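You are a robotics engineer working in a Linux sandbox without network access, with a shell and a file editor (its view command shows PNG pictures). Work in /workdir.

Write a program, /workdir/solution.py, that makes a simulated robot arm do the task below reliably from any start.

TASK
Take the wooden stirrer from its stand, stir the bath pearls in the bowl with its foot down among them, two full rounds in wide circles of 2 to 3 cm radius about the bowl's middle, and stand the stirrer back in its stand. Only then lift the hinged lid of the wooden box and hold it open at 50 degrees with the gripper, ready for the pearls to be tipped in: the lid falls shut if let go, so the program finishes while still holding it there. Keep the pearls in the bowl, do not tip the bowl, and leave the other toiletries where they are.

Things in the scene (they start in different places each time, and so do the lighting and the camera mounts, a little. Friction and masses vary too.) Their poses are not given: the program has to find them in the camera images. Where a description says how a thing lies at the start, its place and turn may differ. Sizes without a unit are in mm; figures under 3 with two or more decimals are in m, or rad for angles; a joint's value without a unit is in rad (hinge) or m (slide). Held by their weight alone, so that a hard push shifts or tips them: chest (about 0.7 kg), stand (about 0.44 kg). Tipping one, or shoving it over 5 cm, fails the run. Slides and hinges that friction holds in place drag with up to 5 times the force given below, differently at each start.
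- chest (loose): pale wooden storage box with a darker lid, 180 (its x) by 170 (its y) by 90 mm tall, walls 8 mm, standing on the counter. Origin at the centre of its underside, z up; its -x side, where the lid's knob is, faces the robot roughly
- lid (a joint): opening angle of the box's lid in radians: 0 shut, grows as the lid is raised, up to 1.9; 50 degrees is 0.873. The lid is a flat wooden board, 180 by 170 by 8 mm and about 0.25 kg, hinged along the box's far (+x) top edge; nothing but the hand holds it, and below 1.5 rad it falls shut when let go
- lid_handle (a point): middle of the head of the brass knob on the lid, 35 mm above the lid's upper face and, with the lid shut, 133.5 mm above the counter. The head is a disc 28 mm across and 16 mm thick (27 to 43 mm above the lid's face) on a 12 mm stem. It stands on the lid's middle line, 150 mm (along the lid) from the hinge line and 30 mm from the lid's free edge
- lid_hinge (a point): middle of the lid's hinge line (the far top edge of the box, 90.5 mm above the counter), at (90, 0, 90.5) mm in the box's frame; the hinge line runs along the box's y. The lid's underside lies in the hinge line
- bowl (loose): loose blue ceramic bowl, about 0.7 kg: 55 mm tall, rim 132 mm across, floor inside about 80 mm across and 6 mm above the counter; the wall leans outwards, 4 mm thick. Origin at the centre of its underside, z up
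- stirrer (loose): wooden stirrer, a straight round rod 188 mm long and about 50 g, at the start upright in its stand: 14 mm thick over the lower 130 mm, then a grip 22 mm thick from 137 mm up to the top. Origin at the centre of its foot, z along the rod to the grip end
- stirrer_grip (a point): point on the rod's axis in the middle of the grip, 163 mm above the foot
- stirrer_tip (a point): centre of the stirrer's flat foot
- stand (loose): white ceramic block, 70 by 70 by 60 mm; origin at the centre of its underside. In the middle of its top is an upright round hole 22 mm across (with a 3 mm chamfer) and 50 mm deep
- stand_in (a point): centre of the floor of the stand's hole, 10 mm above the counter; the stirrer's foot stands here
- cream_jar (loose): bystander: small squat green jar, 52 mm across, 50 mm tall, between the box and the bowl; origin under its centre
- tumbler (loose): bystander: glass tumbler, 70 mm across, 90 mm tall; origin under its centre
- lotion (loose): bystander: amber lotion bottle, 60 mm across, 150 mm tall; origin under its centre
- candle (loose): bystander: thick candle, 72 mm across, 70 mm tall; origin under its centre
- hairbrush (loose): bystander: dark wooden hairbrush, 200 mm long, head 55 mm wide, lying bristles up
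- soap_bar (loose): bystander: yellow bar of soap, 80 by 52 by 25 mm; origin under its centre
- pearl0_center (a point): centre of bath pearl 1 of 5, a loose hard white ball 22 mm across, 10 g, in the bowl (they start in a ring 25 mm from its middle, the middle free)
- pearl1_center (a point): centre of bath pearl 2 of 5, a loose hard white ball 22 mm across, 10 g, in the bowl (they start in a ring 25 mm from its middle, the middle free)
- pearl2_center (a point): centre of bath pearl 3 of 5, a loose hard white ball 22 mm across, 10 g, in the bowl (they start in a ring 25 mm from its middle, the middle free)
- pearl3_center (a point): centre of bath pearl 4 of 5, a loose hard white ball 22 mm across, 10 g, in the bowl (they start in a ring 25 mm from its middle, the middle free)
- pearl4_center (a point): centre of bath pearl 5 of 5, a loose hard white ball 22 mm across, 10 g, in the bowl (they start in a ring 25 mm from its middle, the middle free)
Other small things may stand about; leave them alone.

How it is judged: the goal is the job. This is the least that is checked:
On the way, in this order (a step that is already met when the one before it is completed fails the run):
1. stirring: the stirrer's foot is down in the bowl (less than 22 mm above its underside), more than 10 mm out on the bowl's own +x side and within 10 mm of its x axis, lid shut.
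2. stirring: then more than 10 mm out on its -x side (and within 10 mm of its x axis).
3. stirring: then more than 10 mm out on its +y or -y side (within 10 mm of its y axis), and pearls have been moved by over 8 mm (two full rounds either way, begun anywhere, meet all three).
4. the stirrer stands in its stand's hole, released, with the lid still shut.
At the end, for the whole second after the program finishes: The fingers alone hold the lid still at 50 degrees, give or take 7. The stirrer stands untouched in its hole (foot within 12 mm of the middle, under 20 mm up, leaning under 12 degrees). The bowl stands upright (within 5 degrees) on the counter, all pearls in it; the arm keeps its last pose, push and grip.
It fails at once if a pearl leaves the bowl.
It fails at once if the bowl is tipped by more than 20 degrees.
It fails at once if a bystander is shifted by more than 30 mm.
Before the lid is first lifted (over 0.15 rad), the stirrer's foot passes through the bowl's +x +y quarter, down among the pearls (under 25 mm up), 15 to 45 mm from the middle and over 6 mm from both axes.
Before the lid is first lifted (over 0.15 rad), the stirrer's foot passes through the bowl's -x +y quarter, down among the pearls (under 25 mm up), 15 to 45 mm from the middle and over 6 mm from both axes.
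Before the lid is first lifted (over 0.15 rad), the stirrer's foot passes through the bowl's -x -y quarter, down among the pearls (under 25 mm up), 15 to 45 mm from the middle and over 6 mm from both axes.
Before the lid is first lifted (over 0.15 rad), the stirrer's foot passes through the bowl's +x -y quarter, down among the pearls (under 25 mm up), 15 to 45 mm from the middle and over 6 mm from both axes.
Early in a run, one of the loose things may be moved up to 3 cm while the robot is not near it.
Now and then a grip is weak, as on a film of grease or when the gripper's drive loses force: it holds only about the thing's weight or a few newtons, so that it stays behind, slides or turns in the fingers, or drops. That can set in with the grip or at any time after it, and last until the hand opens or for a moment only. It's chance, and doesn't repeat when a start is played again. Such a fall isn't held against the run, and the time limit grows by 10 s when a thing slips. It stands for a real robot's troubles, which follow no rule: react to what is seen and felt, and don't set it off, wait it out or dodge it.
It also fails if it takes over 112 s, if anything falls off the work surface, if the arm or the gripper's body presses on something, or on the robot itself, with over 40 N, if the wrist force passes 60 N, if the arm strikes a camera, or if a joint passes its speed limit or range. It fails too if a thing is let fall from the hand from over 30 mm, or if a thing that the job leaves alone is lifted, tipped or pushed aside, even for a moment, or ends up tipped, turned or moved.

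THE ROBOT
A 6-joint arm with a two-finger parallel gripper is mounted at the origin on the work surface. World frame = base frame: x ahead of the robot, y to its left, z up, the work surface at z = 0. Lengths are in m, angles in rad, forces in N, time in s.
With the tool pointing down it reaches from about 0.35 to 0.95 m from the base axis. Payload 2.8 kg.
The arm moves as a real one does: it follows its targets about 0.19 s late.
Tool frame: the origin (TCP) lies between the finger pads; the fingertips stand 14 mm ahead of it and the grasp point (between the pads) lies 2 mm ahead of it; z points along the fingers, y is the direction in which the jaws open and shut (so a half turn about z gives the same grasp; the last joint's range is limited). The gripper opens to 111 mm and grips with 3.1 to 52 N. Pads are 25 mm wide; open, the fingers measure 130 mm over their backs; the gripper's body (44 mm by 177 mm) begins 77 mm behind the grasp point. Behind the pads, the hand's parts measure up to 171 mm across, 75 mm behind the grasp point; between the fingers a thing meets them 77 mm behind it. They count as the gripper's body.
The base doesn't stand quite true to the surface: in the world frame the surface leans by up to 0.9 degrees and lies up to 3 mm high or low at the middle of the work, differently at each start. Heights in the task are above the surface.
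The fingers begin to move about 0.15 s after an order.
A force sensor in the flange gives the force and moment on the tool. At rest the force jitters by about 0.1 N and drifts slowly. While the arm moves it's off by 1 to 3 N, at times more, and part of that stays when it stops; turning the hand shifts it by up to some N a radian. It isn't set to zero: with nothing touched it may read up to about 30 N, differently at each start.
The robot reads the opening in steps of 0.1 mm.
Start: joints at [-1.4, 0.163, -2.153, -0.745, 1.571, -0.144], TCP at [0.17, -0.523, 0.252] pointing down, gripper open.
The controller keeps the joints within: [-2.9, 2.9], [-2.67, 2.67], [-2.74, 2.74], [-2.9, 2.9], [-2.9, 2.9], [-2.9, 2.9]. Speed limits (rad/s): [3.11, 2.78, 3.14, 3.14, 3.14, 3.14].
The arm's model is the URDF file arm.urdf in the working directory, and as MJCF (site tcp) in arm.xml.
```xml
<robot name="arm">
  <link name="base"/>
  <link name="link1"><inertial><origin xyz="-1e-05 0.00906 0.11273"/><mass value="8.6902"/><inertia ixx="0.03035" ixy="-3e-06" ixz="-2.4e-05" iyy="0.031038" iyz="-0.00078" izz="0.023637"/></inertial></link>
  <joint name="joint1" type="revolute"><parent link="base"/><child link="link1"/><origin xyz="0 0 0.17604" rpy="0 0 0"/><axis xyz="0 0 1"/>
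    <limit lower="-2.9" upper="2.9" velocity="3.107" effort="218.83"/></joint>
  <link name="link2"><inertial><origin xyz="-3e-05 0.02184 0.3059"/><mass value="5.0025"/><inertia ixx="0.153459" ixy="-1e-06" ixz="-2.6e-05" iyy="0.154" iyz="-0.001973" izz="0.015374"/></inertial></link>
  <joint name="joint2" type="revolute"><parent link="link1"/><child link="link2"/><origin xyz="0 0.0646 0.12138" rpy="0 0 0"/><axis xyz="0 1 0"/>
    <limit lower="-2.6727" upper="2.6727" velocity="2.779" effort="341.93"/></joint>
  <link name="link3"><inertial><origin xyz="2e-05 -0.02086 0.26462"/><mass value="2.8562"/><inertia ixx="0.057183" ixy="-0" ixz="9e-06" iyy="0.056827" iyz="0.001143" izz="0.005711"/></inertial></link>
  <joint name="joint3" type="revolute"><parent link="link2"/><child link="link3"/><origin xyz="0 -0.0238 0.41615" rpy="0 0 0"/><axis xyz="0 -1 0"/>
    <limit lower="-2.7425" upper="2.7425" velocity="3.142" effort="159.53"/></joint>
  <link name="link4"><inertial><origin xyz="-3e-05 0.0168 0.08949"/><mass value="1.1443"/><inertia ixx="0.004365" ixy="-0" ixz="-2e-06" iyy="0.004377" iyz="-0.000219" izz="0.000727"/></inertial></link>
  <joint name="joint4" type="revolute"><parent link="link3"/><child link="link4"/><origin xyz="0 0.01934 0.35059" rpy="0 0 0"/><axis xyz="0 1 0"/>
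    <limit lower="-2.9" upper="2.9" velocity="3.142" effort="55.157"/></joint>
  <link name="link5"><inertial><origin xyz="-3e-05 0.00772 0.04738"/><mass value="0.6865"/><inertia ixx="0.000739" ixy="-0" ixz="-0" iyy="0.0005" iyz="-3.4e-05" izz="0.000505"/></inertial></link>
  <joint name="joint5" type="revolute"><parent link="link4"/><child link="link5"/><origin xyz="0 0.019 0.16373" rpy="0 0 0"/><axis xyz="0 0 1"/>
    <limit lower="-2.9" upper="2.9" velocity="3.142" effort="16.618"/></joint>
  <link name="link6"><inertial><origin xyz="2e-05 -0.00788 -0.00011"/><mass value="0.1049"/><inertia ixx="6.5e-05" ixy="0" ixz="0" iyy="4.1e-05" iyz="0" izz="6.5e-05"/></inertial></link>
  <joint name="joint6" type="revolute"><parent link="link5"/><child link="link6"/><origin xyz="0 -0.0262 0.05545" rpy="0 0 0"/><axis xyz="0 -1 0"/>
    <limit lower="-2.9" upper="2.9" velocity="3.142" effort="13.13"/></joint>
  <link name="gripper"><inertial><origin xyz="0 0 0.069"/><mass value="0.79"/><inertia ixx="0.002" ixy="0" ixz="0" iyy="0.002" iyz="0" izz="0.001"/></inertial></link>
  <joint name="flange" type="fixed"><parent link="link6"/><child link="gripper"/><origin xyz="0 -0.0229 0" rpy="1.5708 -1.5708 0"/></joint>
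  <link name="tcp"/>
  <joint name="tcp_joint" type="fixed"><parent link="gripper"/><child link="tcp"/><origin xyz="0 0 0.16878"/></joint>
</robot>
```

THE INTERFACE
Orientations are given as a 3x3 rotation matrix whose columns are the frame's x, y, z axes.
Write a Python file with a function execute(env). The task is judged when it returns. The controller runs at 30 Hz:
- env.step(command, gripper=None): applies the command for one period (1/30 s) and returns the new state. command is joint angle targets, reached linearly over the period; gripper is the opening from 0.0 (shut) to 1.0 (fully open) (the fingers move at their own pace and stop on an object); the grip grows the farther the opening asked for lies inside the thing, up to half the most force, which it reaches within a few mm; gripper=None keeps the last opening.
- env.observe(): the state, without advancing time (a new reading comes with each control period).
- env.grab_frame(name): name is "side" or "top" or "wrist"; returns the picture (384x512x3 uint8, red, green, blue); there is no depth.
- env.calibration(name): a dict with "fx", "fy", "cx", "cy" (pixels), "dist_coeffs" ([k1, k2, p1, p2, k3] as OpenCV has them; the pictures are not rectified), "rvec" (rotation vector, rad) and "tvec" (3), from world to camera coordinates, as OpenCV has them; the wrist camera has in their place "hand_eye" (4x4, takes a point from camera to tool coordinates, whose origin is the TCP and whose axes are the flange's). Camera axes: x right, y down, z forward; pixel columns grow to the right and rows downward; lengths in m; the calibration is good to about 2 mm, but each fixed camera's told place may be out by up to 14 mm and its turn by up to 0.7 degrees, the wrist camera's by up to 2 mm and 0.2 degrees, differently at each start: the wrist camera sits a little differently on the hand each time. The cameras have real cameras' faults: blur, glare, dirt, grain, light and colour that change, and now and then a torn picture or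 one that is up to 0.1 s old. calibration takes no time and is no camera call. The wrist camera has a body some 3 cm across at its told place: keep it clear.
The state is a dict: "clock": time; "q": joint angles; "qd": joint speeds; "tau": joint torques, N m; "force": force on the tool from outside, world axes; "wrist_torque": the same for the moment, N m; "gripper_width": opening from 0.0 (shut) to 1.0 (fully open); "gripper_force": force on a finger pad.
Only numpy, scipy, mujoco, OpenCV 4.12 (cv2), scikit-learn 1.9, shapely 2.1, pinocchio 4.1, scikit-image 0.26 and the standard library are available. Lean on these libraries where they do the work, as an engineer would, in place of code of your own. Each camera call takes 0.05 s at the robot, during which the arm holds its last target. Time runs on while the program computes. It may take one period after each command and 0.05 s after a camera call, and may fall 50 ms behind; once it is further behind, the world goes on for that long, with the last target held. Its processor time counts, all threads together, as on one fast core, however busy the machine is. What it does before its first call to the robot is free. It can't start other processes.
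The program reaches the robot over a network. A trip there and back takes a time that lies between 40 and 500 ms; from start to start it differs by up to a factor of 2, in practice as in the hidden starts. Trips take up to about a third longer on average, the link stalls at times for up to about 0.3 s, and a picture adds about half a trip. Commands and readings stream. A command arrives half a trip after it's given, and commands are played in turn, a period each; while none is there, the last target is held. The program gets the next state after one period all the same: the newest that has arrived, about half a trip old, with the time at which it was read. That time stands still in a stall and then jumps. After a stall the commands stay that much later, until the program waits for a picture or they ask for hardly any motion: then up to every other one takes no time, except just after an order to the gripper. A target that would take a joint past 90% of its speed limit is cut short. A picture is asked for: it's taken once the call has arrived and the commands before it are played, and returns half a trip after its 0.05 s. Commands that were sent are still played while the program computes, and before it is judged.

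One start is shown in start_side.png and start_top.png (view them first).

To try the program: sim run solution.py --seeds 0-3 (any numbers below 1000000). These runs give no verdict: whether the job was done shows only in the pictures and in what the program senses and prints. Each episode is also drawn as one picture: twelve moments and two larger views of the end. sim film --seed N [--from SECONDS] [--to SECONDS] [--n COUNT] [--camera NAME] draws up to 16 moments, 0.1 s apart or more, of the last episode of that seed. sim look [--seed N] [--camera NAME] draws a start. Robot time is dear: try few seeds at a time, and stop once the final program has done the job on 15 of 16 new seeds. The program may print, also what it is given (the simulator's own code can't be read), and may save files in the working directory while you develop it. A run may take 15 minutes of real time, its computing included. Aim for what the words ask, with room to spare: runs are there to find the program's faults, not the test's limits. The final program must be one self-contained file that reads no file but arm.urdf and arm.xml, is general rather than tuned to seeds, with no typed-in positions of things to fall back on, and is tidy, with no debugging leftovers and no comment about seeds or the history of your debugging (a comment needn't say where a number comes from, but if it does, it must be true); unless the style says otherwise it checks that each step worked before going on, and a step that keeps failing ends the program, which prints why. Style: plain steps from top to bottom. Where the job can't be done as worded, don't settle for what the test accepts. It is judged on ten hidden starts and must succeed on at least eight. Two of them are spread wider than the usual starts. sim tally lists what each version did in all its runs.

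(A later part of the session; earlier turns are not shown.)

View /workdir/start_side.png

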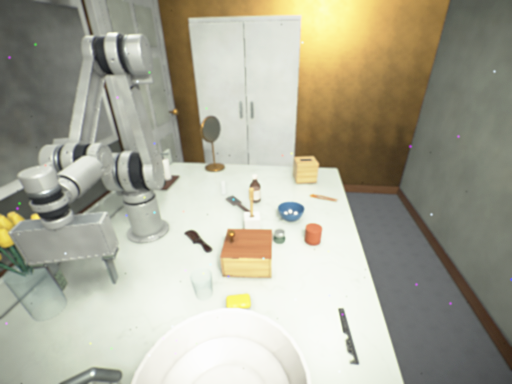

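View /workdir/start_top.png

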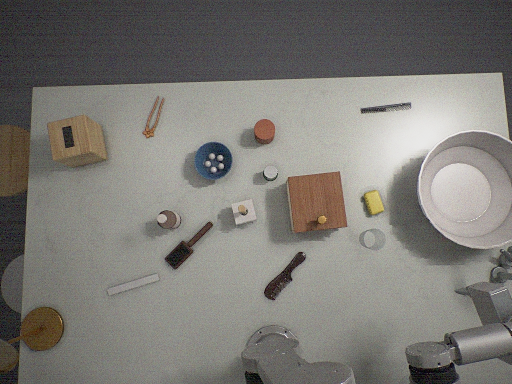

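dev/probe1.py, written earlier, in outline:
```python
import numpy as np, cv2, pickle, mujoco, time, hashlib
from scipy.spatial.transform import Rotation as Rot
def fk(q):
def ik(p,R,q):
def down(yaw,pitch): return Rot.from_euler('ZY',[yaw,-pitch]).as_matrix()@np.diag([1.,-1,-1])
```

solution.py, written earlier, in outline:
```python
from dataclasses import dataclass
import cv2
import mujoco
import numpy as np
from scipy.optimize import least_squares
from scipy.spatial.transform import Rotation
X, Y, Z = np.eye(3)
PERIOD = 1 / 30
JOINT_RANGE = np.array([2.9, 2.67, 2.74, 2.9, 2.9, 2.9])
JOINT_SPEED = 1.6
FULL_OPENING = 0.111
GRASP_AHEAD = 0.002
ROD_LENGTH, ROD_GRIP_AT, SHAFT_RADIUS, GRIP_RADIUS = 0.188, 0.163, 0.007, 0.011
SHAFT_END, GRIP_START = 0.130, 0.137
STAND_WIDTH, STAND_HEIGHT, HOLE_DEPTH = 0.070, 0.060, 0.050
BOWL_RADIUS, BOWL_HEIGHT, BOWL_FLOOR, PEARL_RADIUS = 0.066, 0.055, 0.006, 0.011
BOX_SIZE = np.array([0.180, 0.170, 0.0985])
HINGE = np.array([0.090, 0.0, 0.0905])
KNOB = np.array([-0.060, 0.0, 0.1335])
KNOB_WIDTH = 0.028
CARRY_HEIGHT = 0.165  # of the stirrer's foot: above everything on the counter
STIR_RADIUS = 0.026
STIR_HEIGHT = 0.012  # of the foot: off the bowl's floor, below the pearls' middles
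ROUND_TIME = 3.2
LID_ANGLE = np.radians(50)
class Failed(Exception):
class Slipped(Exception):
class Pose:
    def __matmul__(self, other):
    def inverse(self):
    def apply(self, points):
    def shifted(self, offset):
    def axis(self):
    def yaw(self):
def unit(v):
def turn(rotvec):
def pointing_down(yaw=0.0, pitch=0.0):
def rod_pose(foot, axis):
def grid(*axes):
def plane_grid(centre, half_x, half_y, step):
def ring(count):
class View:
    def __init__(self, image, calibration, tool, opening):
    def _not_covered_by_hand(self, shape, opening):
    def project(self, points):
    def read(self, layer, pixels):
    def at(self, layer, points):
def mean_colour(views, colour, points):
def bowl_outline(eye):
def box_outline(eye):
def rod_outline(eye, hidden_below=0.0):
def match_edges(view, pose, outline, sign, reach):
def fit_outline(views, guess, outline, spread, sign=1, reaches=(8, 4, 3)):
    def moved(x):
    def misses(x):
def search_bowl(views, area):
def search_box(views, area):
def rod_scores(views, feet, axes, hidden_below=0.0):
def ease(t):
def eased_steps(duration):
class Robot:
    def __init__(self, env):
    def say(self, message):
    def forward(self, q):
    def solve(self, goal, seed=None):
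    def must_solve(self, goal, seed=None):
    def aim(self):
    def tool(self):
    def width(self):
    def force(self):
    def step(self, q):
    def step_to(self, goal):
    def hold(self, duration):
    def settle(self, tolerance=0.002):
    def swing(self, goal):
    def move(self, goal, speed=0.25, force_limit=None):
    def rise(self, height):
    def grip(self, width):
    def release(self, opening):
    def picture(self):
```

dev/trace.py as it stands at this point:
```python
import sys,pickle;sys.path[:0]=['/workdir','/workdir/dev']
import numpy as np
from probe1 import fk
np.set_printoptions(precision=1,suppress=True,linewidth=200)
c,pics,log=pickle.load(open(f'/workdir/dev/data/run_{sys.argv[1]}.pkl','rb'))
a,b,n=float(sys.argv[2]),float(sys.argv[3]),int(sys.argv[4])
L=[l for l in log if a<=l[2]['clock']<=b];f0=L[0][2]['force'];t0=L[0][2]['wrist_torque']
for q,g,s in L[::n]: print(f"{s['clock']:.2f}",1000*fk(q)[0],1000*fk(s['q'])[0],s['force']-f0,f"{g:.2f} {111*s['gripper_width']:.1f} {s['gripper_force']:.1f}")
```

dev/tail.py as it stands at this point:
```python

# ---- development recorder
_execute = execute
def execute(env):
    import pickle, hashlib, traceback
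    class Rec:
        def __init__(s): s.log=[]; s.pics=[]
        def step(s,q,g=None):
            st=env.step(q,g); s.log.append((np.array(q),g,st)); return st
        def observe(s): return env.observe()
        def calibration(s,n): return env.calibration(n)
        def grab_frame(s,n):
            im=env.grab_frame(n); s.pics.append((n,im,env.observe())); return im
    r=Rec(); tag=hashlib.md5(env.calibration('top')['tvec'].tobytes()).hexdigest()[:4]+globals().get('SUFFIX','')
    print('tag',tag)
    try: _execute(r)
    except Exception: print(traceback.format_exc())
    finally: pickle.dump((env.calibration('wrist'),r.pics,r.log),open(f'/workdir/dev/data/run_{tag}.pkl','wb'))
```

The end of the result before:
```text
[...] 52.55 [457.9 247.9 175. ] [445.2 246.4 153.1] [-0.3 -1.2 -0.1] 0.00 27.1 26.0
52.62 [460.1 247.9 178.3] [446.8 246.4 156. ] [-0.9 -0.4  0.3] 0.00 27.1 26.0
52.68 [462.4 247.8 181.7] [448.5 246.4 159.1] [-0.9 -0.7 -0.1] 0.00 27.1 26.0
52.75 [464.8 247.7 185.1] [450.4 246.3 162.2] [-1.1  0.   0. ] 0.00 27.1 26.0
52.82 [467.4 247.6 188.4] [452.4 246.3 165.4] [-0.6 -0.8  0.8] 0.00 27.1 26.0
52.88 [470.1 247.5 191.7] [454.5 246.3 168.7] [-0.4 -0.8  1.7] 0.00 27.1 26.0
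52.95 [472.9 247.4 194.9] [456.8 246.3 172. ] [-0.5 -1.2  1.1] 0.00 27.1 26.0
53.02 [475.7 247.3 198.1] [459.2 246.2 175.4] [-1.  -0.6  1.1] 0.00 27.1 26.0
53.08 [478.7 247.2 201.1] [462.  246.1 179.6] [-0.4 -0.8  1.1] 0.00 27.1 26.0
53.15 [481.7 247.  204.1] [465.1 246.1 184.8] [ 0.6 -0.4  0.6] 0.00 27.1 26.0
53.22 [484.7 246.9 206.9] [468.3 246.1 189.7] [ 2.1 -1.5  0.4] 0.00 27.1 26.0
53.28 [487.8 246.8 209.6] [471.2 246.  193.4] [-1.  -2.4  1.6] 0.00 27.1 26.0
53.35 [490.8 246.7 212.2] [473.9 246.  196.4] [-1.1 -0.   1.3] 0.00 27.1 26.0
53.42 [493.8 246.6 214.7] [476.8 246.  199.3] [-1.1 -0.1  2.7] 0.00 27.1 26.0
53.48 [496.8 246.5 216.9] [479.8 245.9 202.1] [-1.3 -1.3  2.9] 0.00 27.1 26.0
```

```bash
cd /workdir; cat > dev/lib.py <<'E'
import sys,time,pickle,glob;sys.path[:0]=['/workdir','/workdir/dev']
from solution import *
from probe1 import fk
np.set_printoptions(precision=4,suppress=True,linewidth=200)
def load(tag):
    c,pics,log=pickle.load(open(f'/workdir/dev/data/run_{tag}.pkl','rb'))
    V=[View(im,c,Pose(*fk(s['q'])),.111*s['gripper_width']) for n,im,s in pics]
    for v,p in zip(V,pics): v.image=p[1];v.state=p[2]
    return V,log
def draw(im,v,pose,outline,col,k=1):
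    P,_,_=outline(pose.inverse().apply(v.eye))
    for u in v.project(pose.apply(P)): cv2.circle(im,tuple(int(round((a+.5)*k-.5)) for a in u),0 if k==1 else 1,col,-1)
E
cat > dev/t.py <<'E'
from lib import *
V,log=load('5cf0')
b=Pose(np.array([.6185,-.1937,-.0028]),np.eye(3))
for i in (0,1,2,7,8,9,10,11,12): 
    r,s=fit_outline([V[i]],b,bowl_outline,np.array([.02,.02,.0001,.001,.001,.001]),-1);print(i,r.p,s)
# joint plot
T=np.array([l[2]['clock'] for l in log]);C=np.array([l[0] for l in log]);Q=np.array([l[2]['q'] for l in log])
img=np.full((1200,1500,3),255,np.uint8);m=(T>19)&(T<30)
for j in range(6):
    c=C[m,j];q=Q[m,j];lo,hi=c.min(),c.max()
    for y,col in((c,(0,0,255)),(q,(255,0,0))):
        cv2.polylines(img,[np.c_[(T[m]-19)*135,200*j+190-(y-lo)/(hi-lo)*180].astype(np.int32)],False,col)
    cv2.putText(img,f"{hi-lo:.3f}",(5,200*j+100),0,.6,(0,0,0))
cv2.imwrite('/workdir/dev/t.png',img)
ims=[]
for i in (6,7,9,10,11,12):
    a=V[i].image[160:320,196:296,::-1];w=np.clip(V[i].warmth[160:320,196:296]*2+60,0,255).astype(np.uint8);w[V[i].free[160:320,196:296]==0]//=2
    ims.append(cv2.resize(np.vstack([a,cv2.cvtColor(w,cv2.COLOR_GRAY2BGR)]),None,fx=3,fy=3))
cv2.imwrite('/workdir/dev/t2.png',np.hstack(ims))
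E
python3 dev/t.py
```

View /workdir/dev/t.png

View /workdir/dev/t2.png

```text
0 [ 0.6193 -0.1932 -0.0028] 1.0
1 [ 0.6211 -0.1952 -0.0028] 1.0
2 [ 0.6242 -0.197  -0.0028] 1.0
7 [ 0.6188 -0.1941 -0.0028] 1.0
8 [ 0.6181 -0.1931 -0.0028] 0.9861111111111112
9 [ 0.6181 -0.193  -0.0028] 0.9
10 [ 0.6213 -0.182  -0.0028] 0.896551724137931
11 [ 0.6234 -0.1819 -0.0028] 1.0
12 [ 0.6235 -0.1824 -0.0028] 1.0
```

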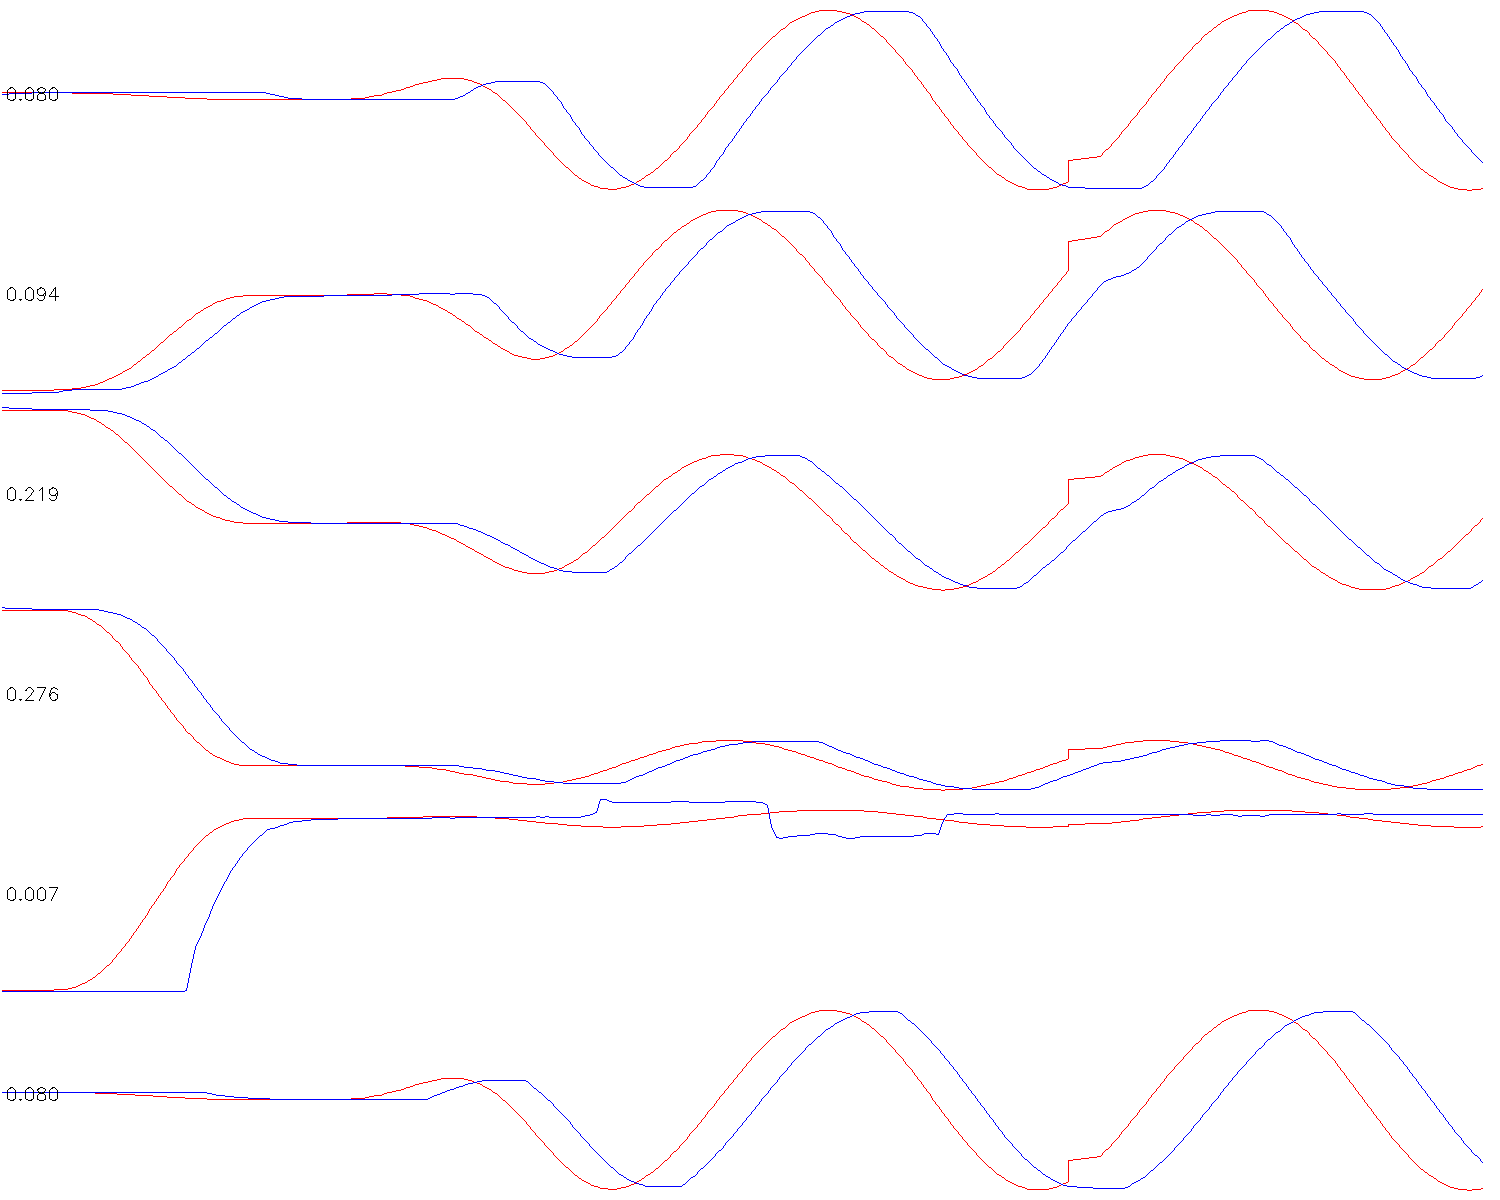

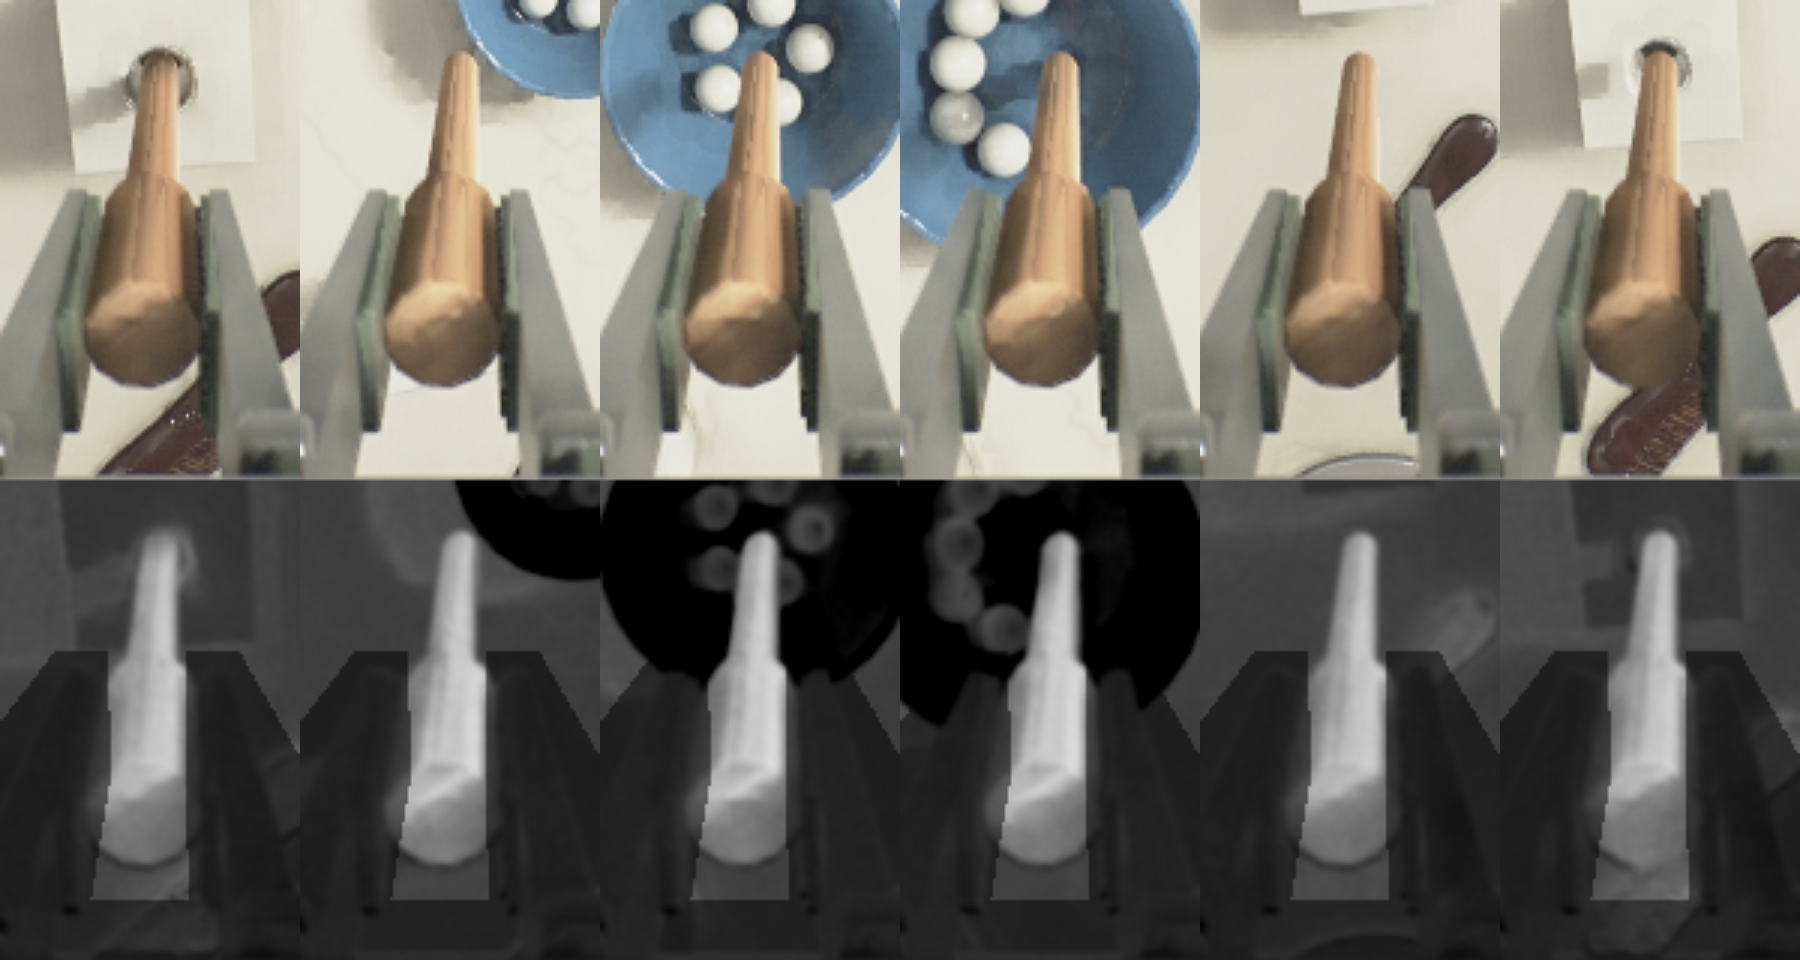

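```bash
cd /workdir; sim film --seed 0 --from 22 --to 28 --n 16 --camera wrist; python3 dev/trace.py 5cf0 22.4 26.5 1 | cut -c1-6,30-80
```

```text
picture: /workdir/pics/part_0_0.png
22.42 [ 621.3 -194.5  179.1] [0. 0. 0.] 0.00 21.3 26.0
22.45 [ 621.  -193.6  178.7] [0.3 0.1 0.5] 0.00 21.3 26.0
22.48 [ 620.6 -192.6  178.1] [-0.3 -0.6  0.5] 0.00 21.3 2
22.52 [ 620.1 -191.6  177.4] [0.2 0.6 0.5] 0.00 21.3 26.0
22.55 [ 619.5 -190.6  176.6] [ 0.  -0.6 -0.7] 0.00 21.3 2
22.58 [ 618.9 -189.8  176.2] [-0.2 -0.3  0. ] 0.00 21.3 2
22.62 [ 618.3 -189.   176.1] [-0.5 -0.4  0.1] 0.00 21.3 2
22.65 [ 617.7 -188.4  176.3] [-0.2 -0.5  0. ] 0.00 21.3 2
22.68 [ 617.  -187.9  176.9] [ 0.1 -0.6 -0. ] 0.00 21.3 2
22.72 [ 616.4 -187.5  177.5] [ 0.5 -0.4 -0.1] 0.00 21.3 2
22.75 [ 615.7 -187.2  178.2] [ 0.2 -0.   0.2] 0.00 21.3 2
22.78 [ 614.9 -186.9  178.9] [ 0.2 -0.4 -0.3] 0.00 21.3 2
22.82 [ 614.2 -186.5  179.4] [ 0.6  0.6 -0.1] 0.00 21.3 2
22.85 [ 613.3 -186.2  179.9] [ 0.5  0.1 -0.1] 0.00 21.3 2
22.88 [ 612.5 -185.8  180.2] [0.5 0.4 0.2] 0.00 21.3 26.0
22.92 [ 611.6 -185.4  180.4] [ 0.  -0.2  0.6] 0.00 21.3 2
22.95 [ 610.8 -185.   180.5] [-0.2 -0.   0.2] 0.00 21.3 2
22.98 [ 610.  -184.7  180.5] [-0.4 -0.  -0.1] 0.00 21.3 2
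23.02 [ 609.1 -184.7  180.5] [-0.3  0.3  0.3] 0.00 21.3 2
23.05 [ 608.1 -185.2  180.5] [-0.5 -0.3  0.8] 0.00 21.3 2
23.08 [ 607.1 -186.1  180.5] [-0.2  0.   0.4] 0.00 21.3 2
23.12 [ 606.1 -187.4  180.5] [-0.2  0.5  0.1] 0.00 21.3 2
23.15 [ 605.1 -188.8  180.5] [ 0.1  0.6 -0.1] 0.00 21.3 2
23.18 [ 604.2 -190.4  180.6] [-0.9  0.5 -0.5] 0.00 21.3 2
23.22 [ 603.4 -192.1  180.6] [-0.2  0.3  0.5] 0.00 21.3 2
23.25 [ 602.7 -193.8  180.6] [-0.1 -0.1  0.3] 0.00 21.3 2
23.28 [ 602.  -195.5  180.6] [-0.4 -0.3 -0.1] 0.00 21.3 2
23.32 [ 601.5 -197.1  180.6] [0.7 0.3 0.3] 0.00 21.3 26.0
23.35 [ 601.  -198.7  180.6] [1.  0.5 0.5] 0.00 21.3 26.0
23.38 [ 600.5 -200.3  180.6] [0.9 0.1 0.7] 0.00 21.3 26.0
23.42 [ 600.  -201.7  180.6] [1.5 1.  0.9] 0.00 21.3 26.0
23.45 [ 599.6 -202.9  180.6] [1.  0.9 0.9] 0.00 21.3 26.0
23.48 [ 599.3 -204.3  180.8] [ 0.7  1.  -0.2] 0.00 21.3 2
23.52 [ 599.7 -205.9  181.6] [-0.2  1.3 -0.5] 0.00 21.3 2
23.55 [ 600.8 -207.7  182.8] [ 0.3  0.4 -0.1] 0.00 21.3 2
23.58 [ 602.2 -209.6  184. ] [0.7 0.1 0.3] 0.00 21.3 26.0
23.62 [ 603.6 -211.4  184.7] [-0.  -0.1  0.2] 0.00 21.3 2
23.65 [ 604.7 -212.9  184.7] [-0.7 -0.5  0.3] 0.00 21.3 2
23.68 [ 605.7 -214.2  184.2] [-1.8  0.1  0.6] 0.00 21.3 2
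23.72 [ 606.7 -215.3  183.5] [-0.5 -0.1  0.6] 0.00 21.3 2
23.75 [ 607.8 -216.4  182.8] [-0.7  0.4  0.1] 0.00 21.3 2
23.78 [ 609.  -217.3  182.1] [0.6 0.4 0.6] 0.00 21.3 26.0
23.82 [ 610.3 -218.2  181.5] [ 0.6 -0.2 -0.1] 0.00 21.3 2
23.85 [ 611.7 -218.9  181. ] [0.3 0.3 0.2] 0.00 21.3 26.0
23.88 [ 613.2 -219.7  180.7] [-0.1 -0.1 -0.1] 0.00 21.3 2
23.92 [ 614.7 -220.4  180.5] [ 0.1 -0.4 -0.4] 0.00 21.3 2
23.95 [ 616.2 -221.2  180.4] [ 0.2  0.1 -0.1] 0.00 21.3 2
23.98 [ 617.6 -221.9  180.4] [-0.6  0.2  0.7] 0.00 21.3 2
24.02 [ 619.1 -222.6  180.3] [-1.3  1.1  0.2] 0.00 21.3 2
24.05 [ 620.5 -223.3  180.3] [-1.5  1.4 -0.1] 0.00 21.3 2
24.08 [ 621.9 -224.   180.3] [-1.1  0.8  0. ] 0.00 21.3 2
24.12 [ 623.3 -224.7  180.3] [-0.8  0.4  0.5] 0.00 21.3 2
24.15 [ 624.9 -225.   180.4] [-0.8  0.3  0.7] 0.00 21.3 2
24.18 [ 626.6 -224.8  180.5] [-0.6 -0.2  0.6] 0.00 21.3 2
24.22 [ 628.3 -224.2  180.5] [-0.1  0.1  0.9] 0.00 21.3 2
24.25 [ 630.  -223.2  180.5] [-0.   0.3  0.9] 0.00 21.3 2
24.28 [ 631.7 -222.1  180.5] [-0.3  0.2  1. ] 0.00 21.3 2
24.32 [ 633.4 -220.8  180.4] [-1.4 -0.1  1.3] 0.00 21.3 2
24.35 [ 635.  -219.5  180.4] [-0.8  0.1  1.4] 0.00 21.3 2
24.38 [ 636.5 -218.1  180.4] [-1.6  0.3  0.7] 0.00 21.3 2
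24.42 [ 637.9 -216.6  180.4] [-1.   0.1  1.1] 0.00 21.3 2
24.45 [ 639.3 -215.2  180.3] [-1.7 -0.2  0.5] 0.00 21.3 2
24.48 [ 640.6 -213.7  180.4] [-1.3  0.2  0.3] 0.00 21.3 2
24.52 [ 641.7 -212.2  180.4] [-0.9 -0.5  0.8] 0.00 21.3 2
24.55 [ 642.8 -210.7  180.4] [-0.3  0.4  0.6] 0.00 21.3 2
24.58 [ 643.8 -209.2  180.4] [-0.2  0.1  1. ] 0.00 21.3 2
24.62 [ 644.6 -207.7  180.4] [0.3 0.1 0.4] 0.00 21.3 26.0
24.65 [ 645.4 -206.1  180.5] [-0.7 -0.2  0.4] 0.00 21.3 2
24.68 [ 646.1 -204.5  180.5] [-1.2 -0.   0.8] 0.00 21.3 2
24.72 [ 646.5 -203.1  180.5] [-2.1 -1.3  0.6] 0.00 21.3 2
24.75 [ 647.  -201.6  180.5] [-2.1 -1.3  0.5] 0.00 21.3 2
24.78 [ 647.4 -200.   180.5] [-2.  -0.8  1.1] 0.00 21.3 2
24.82 [ 647.9 -198.5  180.5] [-1.5 -1.1  0.2] 0.00 21.3 2
24.85 [ 648.4 -196.9  180.5] [-0.8 -1.   0.3] 0.00 21.3 2
24.88 [ 648.8 -195.4  180.5] [-1.  -0.3  0.6] 0.00 21.3 2
24.92 [ 649.2 -193.9  180.5] [-0.1 -0.9  1.1] 0.00 21.3 2
24.95 [ 649.  -192.3  179.8] [-0.2 -0.6  0.7] 0.00 21.3 2
24.98 [ 648.2 -190.4  178.5] [-0.4 -1.3  0.6] 0.00 21.3 2
25.02 [ 646.9 -188.4  177.2] [-0.1 -1.2 -0.1] 0.00 21.3 2
25.05 [ 645.5 -186.4  176.3] [-0.  -0.1 -0.8] 0.00 21.3 2
25.08 [ 644.5 -184.7  176.1] [ 0.2  0.3 -1.1] 0.00 21.3 2
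25.12 [ 643.8 -183.2  176.4] [ 0.1 -0.5 -0.4] 0.00 21.3 2
25.15 [ 643.  -181.8  177.1] [-0.1 -0.7 -0.1] 0.00 21.3 2
25.18 [ 642.2 -180.5  177.9] [-0.1 -1.1 -0.4] 0.00 21.3 2
25.22 [ 641.3 -179.3  178.6] [ 0.6 -1.6  0.9] 0.00 21.3 2
25.25 [ 640.3 -178.2  179.3] [ 1.1 -2.6  0.8] 0.00 21.3 2
25.28 [ 639.2 -177.1  179.9] [ 0.5 -2.   1. ] 0.00 21.3 2
25.32 [ 637.9 -176.1  180.3] [ 0.2 -1.8  0.9] 0.00 21.3 2
25.35 [ 636.6 -175.1  180.6] [-0.4 -1.4  0.5] 0.00 21.3 2
25.38 [ 635.1 -174.2  180.7] [ 0.1 -1.1  0.3] 0.00 21.3 2
25.42 [ 633.6 -173.4  180.7] [ 0.7 -0.6  0.4] 0.00 21.3 2
25.45 [ 632.  -172.6  180.6] [ 0.5 -1.1  0.1] 0.00 21.3 2
25.48 [ 630.4 -172.   180.6] [ 0.8 -1.1  0.6] 0.00 21.3 2
25.52 [ 628.9 -171.3  180.6] [ 0.9 -1.8 -0. ] 0.00 21.3 2
25.55 [ 627.3 -170.7  180.5] [ 0.9 -1.7  0.1] 0.00 21.3 2
25.58 [ 625.7 -170.   180.5] [ 1.7 -1.5 -0.3] 0.00 21.3 2
25.62 [ 624.1 -169.4  180.5] [ 0.9 -1.5  0.3] 0.00 21.3 2
25.65 [ 622.6 -168.8  180.5] [ 0.6 -1.2  0.2] 0.00 21.3 2
25.68 [ 621.1 -168.2  180.5] [-0.4 -1.2  0.6] 0.00 21.3 2
25.72 [ 619.6 -167.6  180.5] [-0.4 -0.8  0.7] 0.00 21.3 2
25.75 [ 618.2 -167.1  180.6] [ 0.1 -0.5  1.3] 0.00 21.3 2
25.78 [ 616.6 -167.1  180.6] [ 0.5 -0.   0.5] 0.00 21.3 2
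25.82 [ 615.  -167.6  180.5] [-0.1 -0.6  0.1] 0.00 21.3 2
25.85 [ 613.3 -168.4  180.5] [ 0.7 -0.5  0.4] 0.00 21.3 2
25.88 [ 611.7 -169.4  180.6] [ 0.9 -0.3  0.6] 0.00 21.3 2
25.92 [ 610.2 -170.7  180.7] [ 1.2 -0.2  0.4] 0.00 21.3 2
25.95 [ 608.7 -172.1  180.8] [ 1.6 -0.6  1.3] 0.00 21.3 2
25.98 [ 607.3 -173.5  180.8] [ 0.8 -0.2  1.2] 0.00 21.3 2
26.02 [ 605.9 -174.9  180.9] [ 0.9 -0.7  1. ] 0.00 21.3 2
26.05 [ 604.6 -176.5  180.9] [ 0.7 -1.1  0.8] 0.00 21.3 2
26.08 [ 603.4 -178.   180.8] [ 0.7 -0.8  1.4] 0.00 21.3 2
26.12 [ 602.2 -179.5  180.8] [ 1.5 -1.   0.7] 0.00 21.3 2
26.15 [ 601.1 -181.   180.7] [ 1.3 -1.   0.1] 0.00 21.3 2
26.18 [ 600.1 -182.5  180.7] [ 0.5 -0.5  0.1] 0.00 21.3 2
26.22 [ 599.2 -184.1  180.6] [ 0.2  0.  -0.4] 0.00 21.3 2
26.25 [ 598.4 -185.7  180.5] [ 0.3 -0.5  0.6] 0.00 21.3 2
26.28 [ 597.7 -187.3  180.4] [-0.3  0.6 -0.2] 0.00 21.3 2
26.32 [ 597.2 -188.9  180.4] [-0.1 -0.3 -0.2] 0.00 21.3 2
26.35 [ 596.7 -190.5  180.4] [ 0.4 -0.6 -0.1] 0.00 21.3 2
26.38 [ 596.2 -192.1  180.4] [-0.1 -0.9  0.1] 0.00 21.3 2
26.42 [ 595.7 -193.7  180.4] [ 0.3 -0.6  0.2] 0.00 21.3 2
26.45 [ 595.2 -195.1  180.4] [ 0.4 -0.4 -0. ] 0.00 21.3 2
26.48 [ 594.7 -196.6  180.4] [ 0.2 -0.   0.5] 0.00 21.3 2
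```

View /workdir/pics/part_0_0.png

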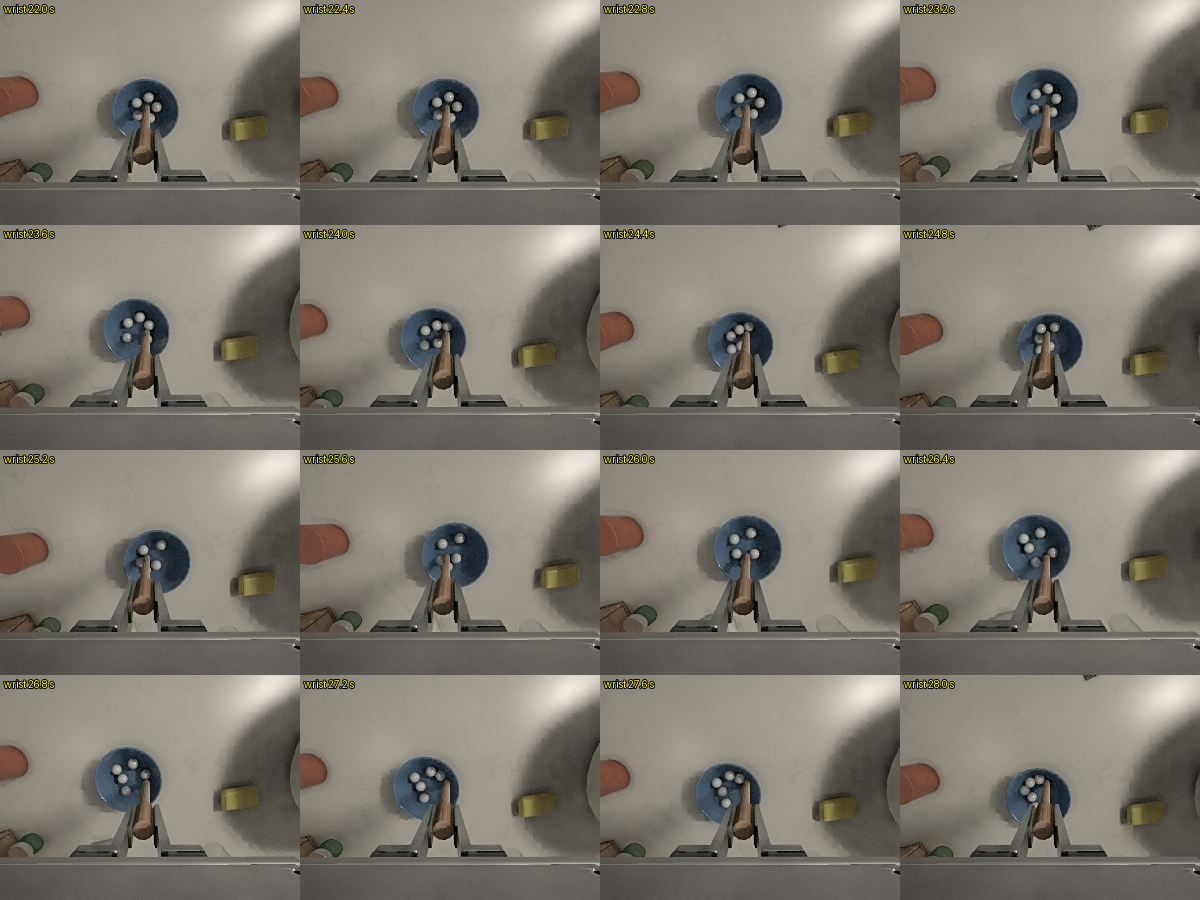

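```bash
cd /workdir; cat > dev/stirsim.py <<'E'
import mujoco,numpy as np,itertools,sys
from multiprocessing import Pool
def ease(t): return t**3*(10-15*t+6*t*t)
def build(mu,mub,ph,N=20,cone='elliptic'):
    w='';a=np.arctan2(.022,.049)
    for i in range(N):
        th=2*np.pi*i/N;r=.051+.002*np.cos(a);z=.0305-.002*np.sin(a)
        w+=f'<geom type="box" size=".002 {.066*np.tan(np.pi/N)} .027" pos="{r*np.cos(th)} {r*np.sin(th)} {z}" euler="{th} {a} 0" mass=".02" conaffinity="0" contype="2" friction="{mu}"/>'
    p=''.join(f'<body pos="{.025*np.cos(ph+i*1.2566)} {.025*np.sin(ph+i*1.2566)} .017"><freejoint/><geom size=".011" mass=".01" contype="2" conaffinity="2" condim="6" friction="{mu} .002 .0002"/></body>' for i in range(5))
    return mujoco.MjModel.from_xml_string(f'''<mujoco><compiler angle="radian" eulerseq="zyx"/><option timestep=".002" cone="{cone}" impratio="10" integrator="implicitfast"/><default><geom solref=".005 1"/></default><worldbody>
<geom type="plane" size="1 1 1" friction="{mub}"/><body><freejoint/><geom type="cylinder" size=".044 .002" pos="0 0 .002" mass=".2" friction="{mub}"/><geom type="cylinder" size=".044 .002" pos="0 0 .004" mass=".1" contype="2" conaffinity="0" friction="{mu}"/>{w}</body>{p}
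<body pos="0 0 .07"><joint name="x" type="slide" axis="1 0 0"/><joint name="y" type="slide" axis="0 1 0"/><joint name="z" type="slide" axis="0 0 1"/><geom type="cylinder" size=".007 .07" mass="2" contype="2" conaffinity="2" friction="{mu}"/></body></worldbody>
<actuator><position joint="x" kp="10000" kv="200"/><position joint="y" kp="10000" kv="200"/><position joint="z" kp="100000" kv="800"/></actuator></mujoco>''')
def run(a):
    R,T,entry,h,mu,seed=a;rng=np.random.default_rng(seed);ph=rng.uniform(0,6.3)
    m=build(mu,.3,ph);d=mujoco.MjData(m);d.qpos[-1]=h;off=rng.normal(0,.001,2);mx=0;zm=0
    t0=.75*T if entry=='spiral' else .8
    while d.time<t0+2.1*T:
        t=d.time;r=R*ease(min(t/t0,1))
        an=2*np.pi*t/T if entry=='spiral' else ph+.628+rng.normal(0,.0)+2*np.pi*max(t-t0,0)/T
        d.ctrl[:]=[off[0]+r*np.cos(an),off[1]+r*np.sin(an),h];mujoco.mj_step(m,d,5)
        mx=max(mx,np.hypot(*d.qpos[:2]));zm=max(zm,d.qpos[9:42:7].max())
    return mx*1000,zm*1000
if __name__=='__main__':
  with Pool(4) as P:
    for entry,R,T,h in [(e,R,T,.012) for e in('spiral','gap') for R in (.021,.024,.026,.028) for T in (1.6,3.2)]+[('gap',.026,3.2,.016),('gap',.026,3.2,.019),('gap',.026,5,.012)]:
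        print(entry,R,T,h,end=' | ')
        for mu in (.3,.5,.7,1.):
            r=np.array(P.map(run,[(R,T,entry,h,mu,s) for s in range(4)]));print(f"mu{mu}: {r[:,0].mean():4.1f} {r[:,0].max():4.1f} z{r[:,1].max():3.0f}",end=' | ')
        print(flush=True)
E
time python3 dev/stirsim.py
```

```text
spiral 0.021 1.6 0.012 | mu0.3:  7.9  8.8 z 23 | mu0.5:  7.8  9.1 z 18 | mu0.7:  7.9  9.3 z 17 | mu1.0:  8.7 11.7 z 26 | 
spiral 0.021 3.2 0.012 | mu0.3:  8.0  9.2 z 23 | mu0.5:  7.7  8.8 z 18 | mu0.7:  7.8  8.8 z 18 | mu1.0:  7.5  8.4 z 17 | 
spiral 0.024 1.6 0.012 | mu0.3: 12.3 14.1 z 26 | mu0.5: 13.4 15.2 z 19 | mu0.7: 12.7 14.3 z 18 | mu1.0: 12.1 13.0 z 69 | 
spiral 0.024 3.2 0.012 | mu0.3: 11.7 12.8 z 25 | mu0.5: 12.4 13.7 z 18 | mu0.7: 12.6 14.1 z 18 | mu1.0: 11.3 12.7 z 17 | 
spiral 0.026 1.6 0.012 | mu0.3: 15.4 17.4 z 28 | mu0.5: 14.8 15.2 z 18 | mu0.7: 14.6 15.2 z 25 | mu1.0: 15.2 16.2 z 21 | 
spiral 0.026 3.2 0.012 | mu0.3: 15.4 16.5 z 38 | mu0.5: 16.2 18.6 z 20 | mu0.7: 16.1 17.5 z 18 | mu1.0: 14.3 15.8 z 17 | 
spiral 0.028 1.6 0.012 | mu0.3: 15.1 17.9 z 38 | mu0.5: 19.0 21.5 z 21 | mu0.7: 17.8 18.4 z 43 | mu1.0: 16.8 18.0 z 74 | 
spiral 0.028 3.2 0.012 | mu0.3: 14.3 18.3 z 39 | mu0.5: 19.4 21.4 z 19 | mu0.7: 19.3 20.2 z 18 | mu1.0: 16.8 18.0 z 18 | 
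gap 0.021 1.6 0.012 | mu0.3:  7.2  7.6 z 25 | mu0.5:  7.8  8.9 z 18 | mu0.7:  7.9  8.9 z 18 | mu1.0:  7.4  8.1 z 25 | 
gap 0.021 3.2 0.012 | mu0.3:  6.7  7.1 z 24 | mu0.5:  7.6  8.7 z 18 | mu0.7:  7.7  8.8 z 18 | mu1.0:  7.5  8.3 z 17 | 
gap 0.024 1.6 0.012 | mu0.3: 11.8 13.3 z 31 | mu0.5: 12.9 14.1 z 20 | mu0.7: 12.3 12.7 z 38 | mu1.0: 11.9 13.2 z 60 | 
gap 0.024 3.2 0.012 | mu0.3: 11.8 13.3 z 31 | mu0.5: 12.1 12.9 z 18 | mu0.7: 12.1 12.9 z 18 | mu1.0: 10.8 11.5 z 18 | 
gap 0.026 1.6 0.012 | mu0.3: 14.1 17.4 z 33 | mu0.5: 14.7 15.2 z 19 | mu0.7: 15.1 16.0 z 25 | mu1.0: 16.3 20.5 z 19 | 
gap 0.026 3.2 0.012 | mu0.3: 12.7 17.3 z 34 | mu0.5: 14.8 14.9 z 19 | mu0.7: 15.0 15.5 z 18 | mu1.0: 13.1 13.7 z 18 | 
gap 0.028 1.6 0.012 | mu0.3:  6.1 12.2 z 38 | mu0.5: 18.5 19.7 z 23 | mu0.7: 17.8 18.6 z 36 | mu1.0: 16.7 19.1 z 64 | 
gap 0.028 3.2 0.012 | mu0.3:  0.4  1.7 z 39 | mu0.5: 18.1 19.0 z 20 | mu0.7: 17.7 17.9 z 44 | mu1.0: 16.0 17.5 z 18 | 
gap 0.026 3.2 0.016 | mu0.3: 12.8 17.5 z 34 | mu0.5: 14.9 15.1 z 19 | mu0.7: 15.0 15.5 z 18 | mu1.0: 13.1 13.8 z 18 | 
gap 0.026 3.2 0.019 | mu0.3:  5.6 18.9 z 35 | mu0.5: 15.1 15.3 z 18 | mu0.7: 15.1 15.4 z 18 | mu1.0: 16.0 16.3 z 17 | 
gap 0.026 5 0.012 | mu0.3: 15.0 16.9 z 32 | mu0.5: 14.7 15.0 z 19 | mu0.7: 15.3 16.0 z 18 | mu1.0: 13.8 14.0 z 18 | 

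real	2m16.417s
user	7m51.116s
sys	0m0.827s
```

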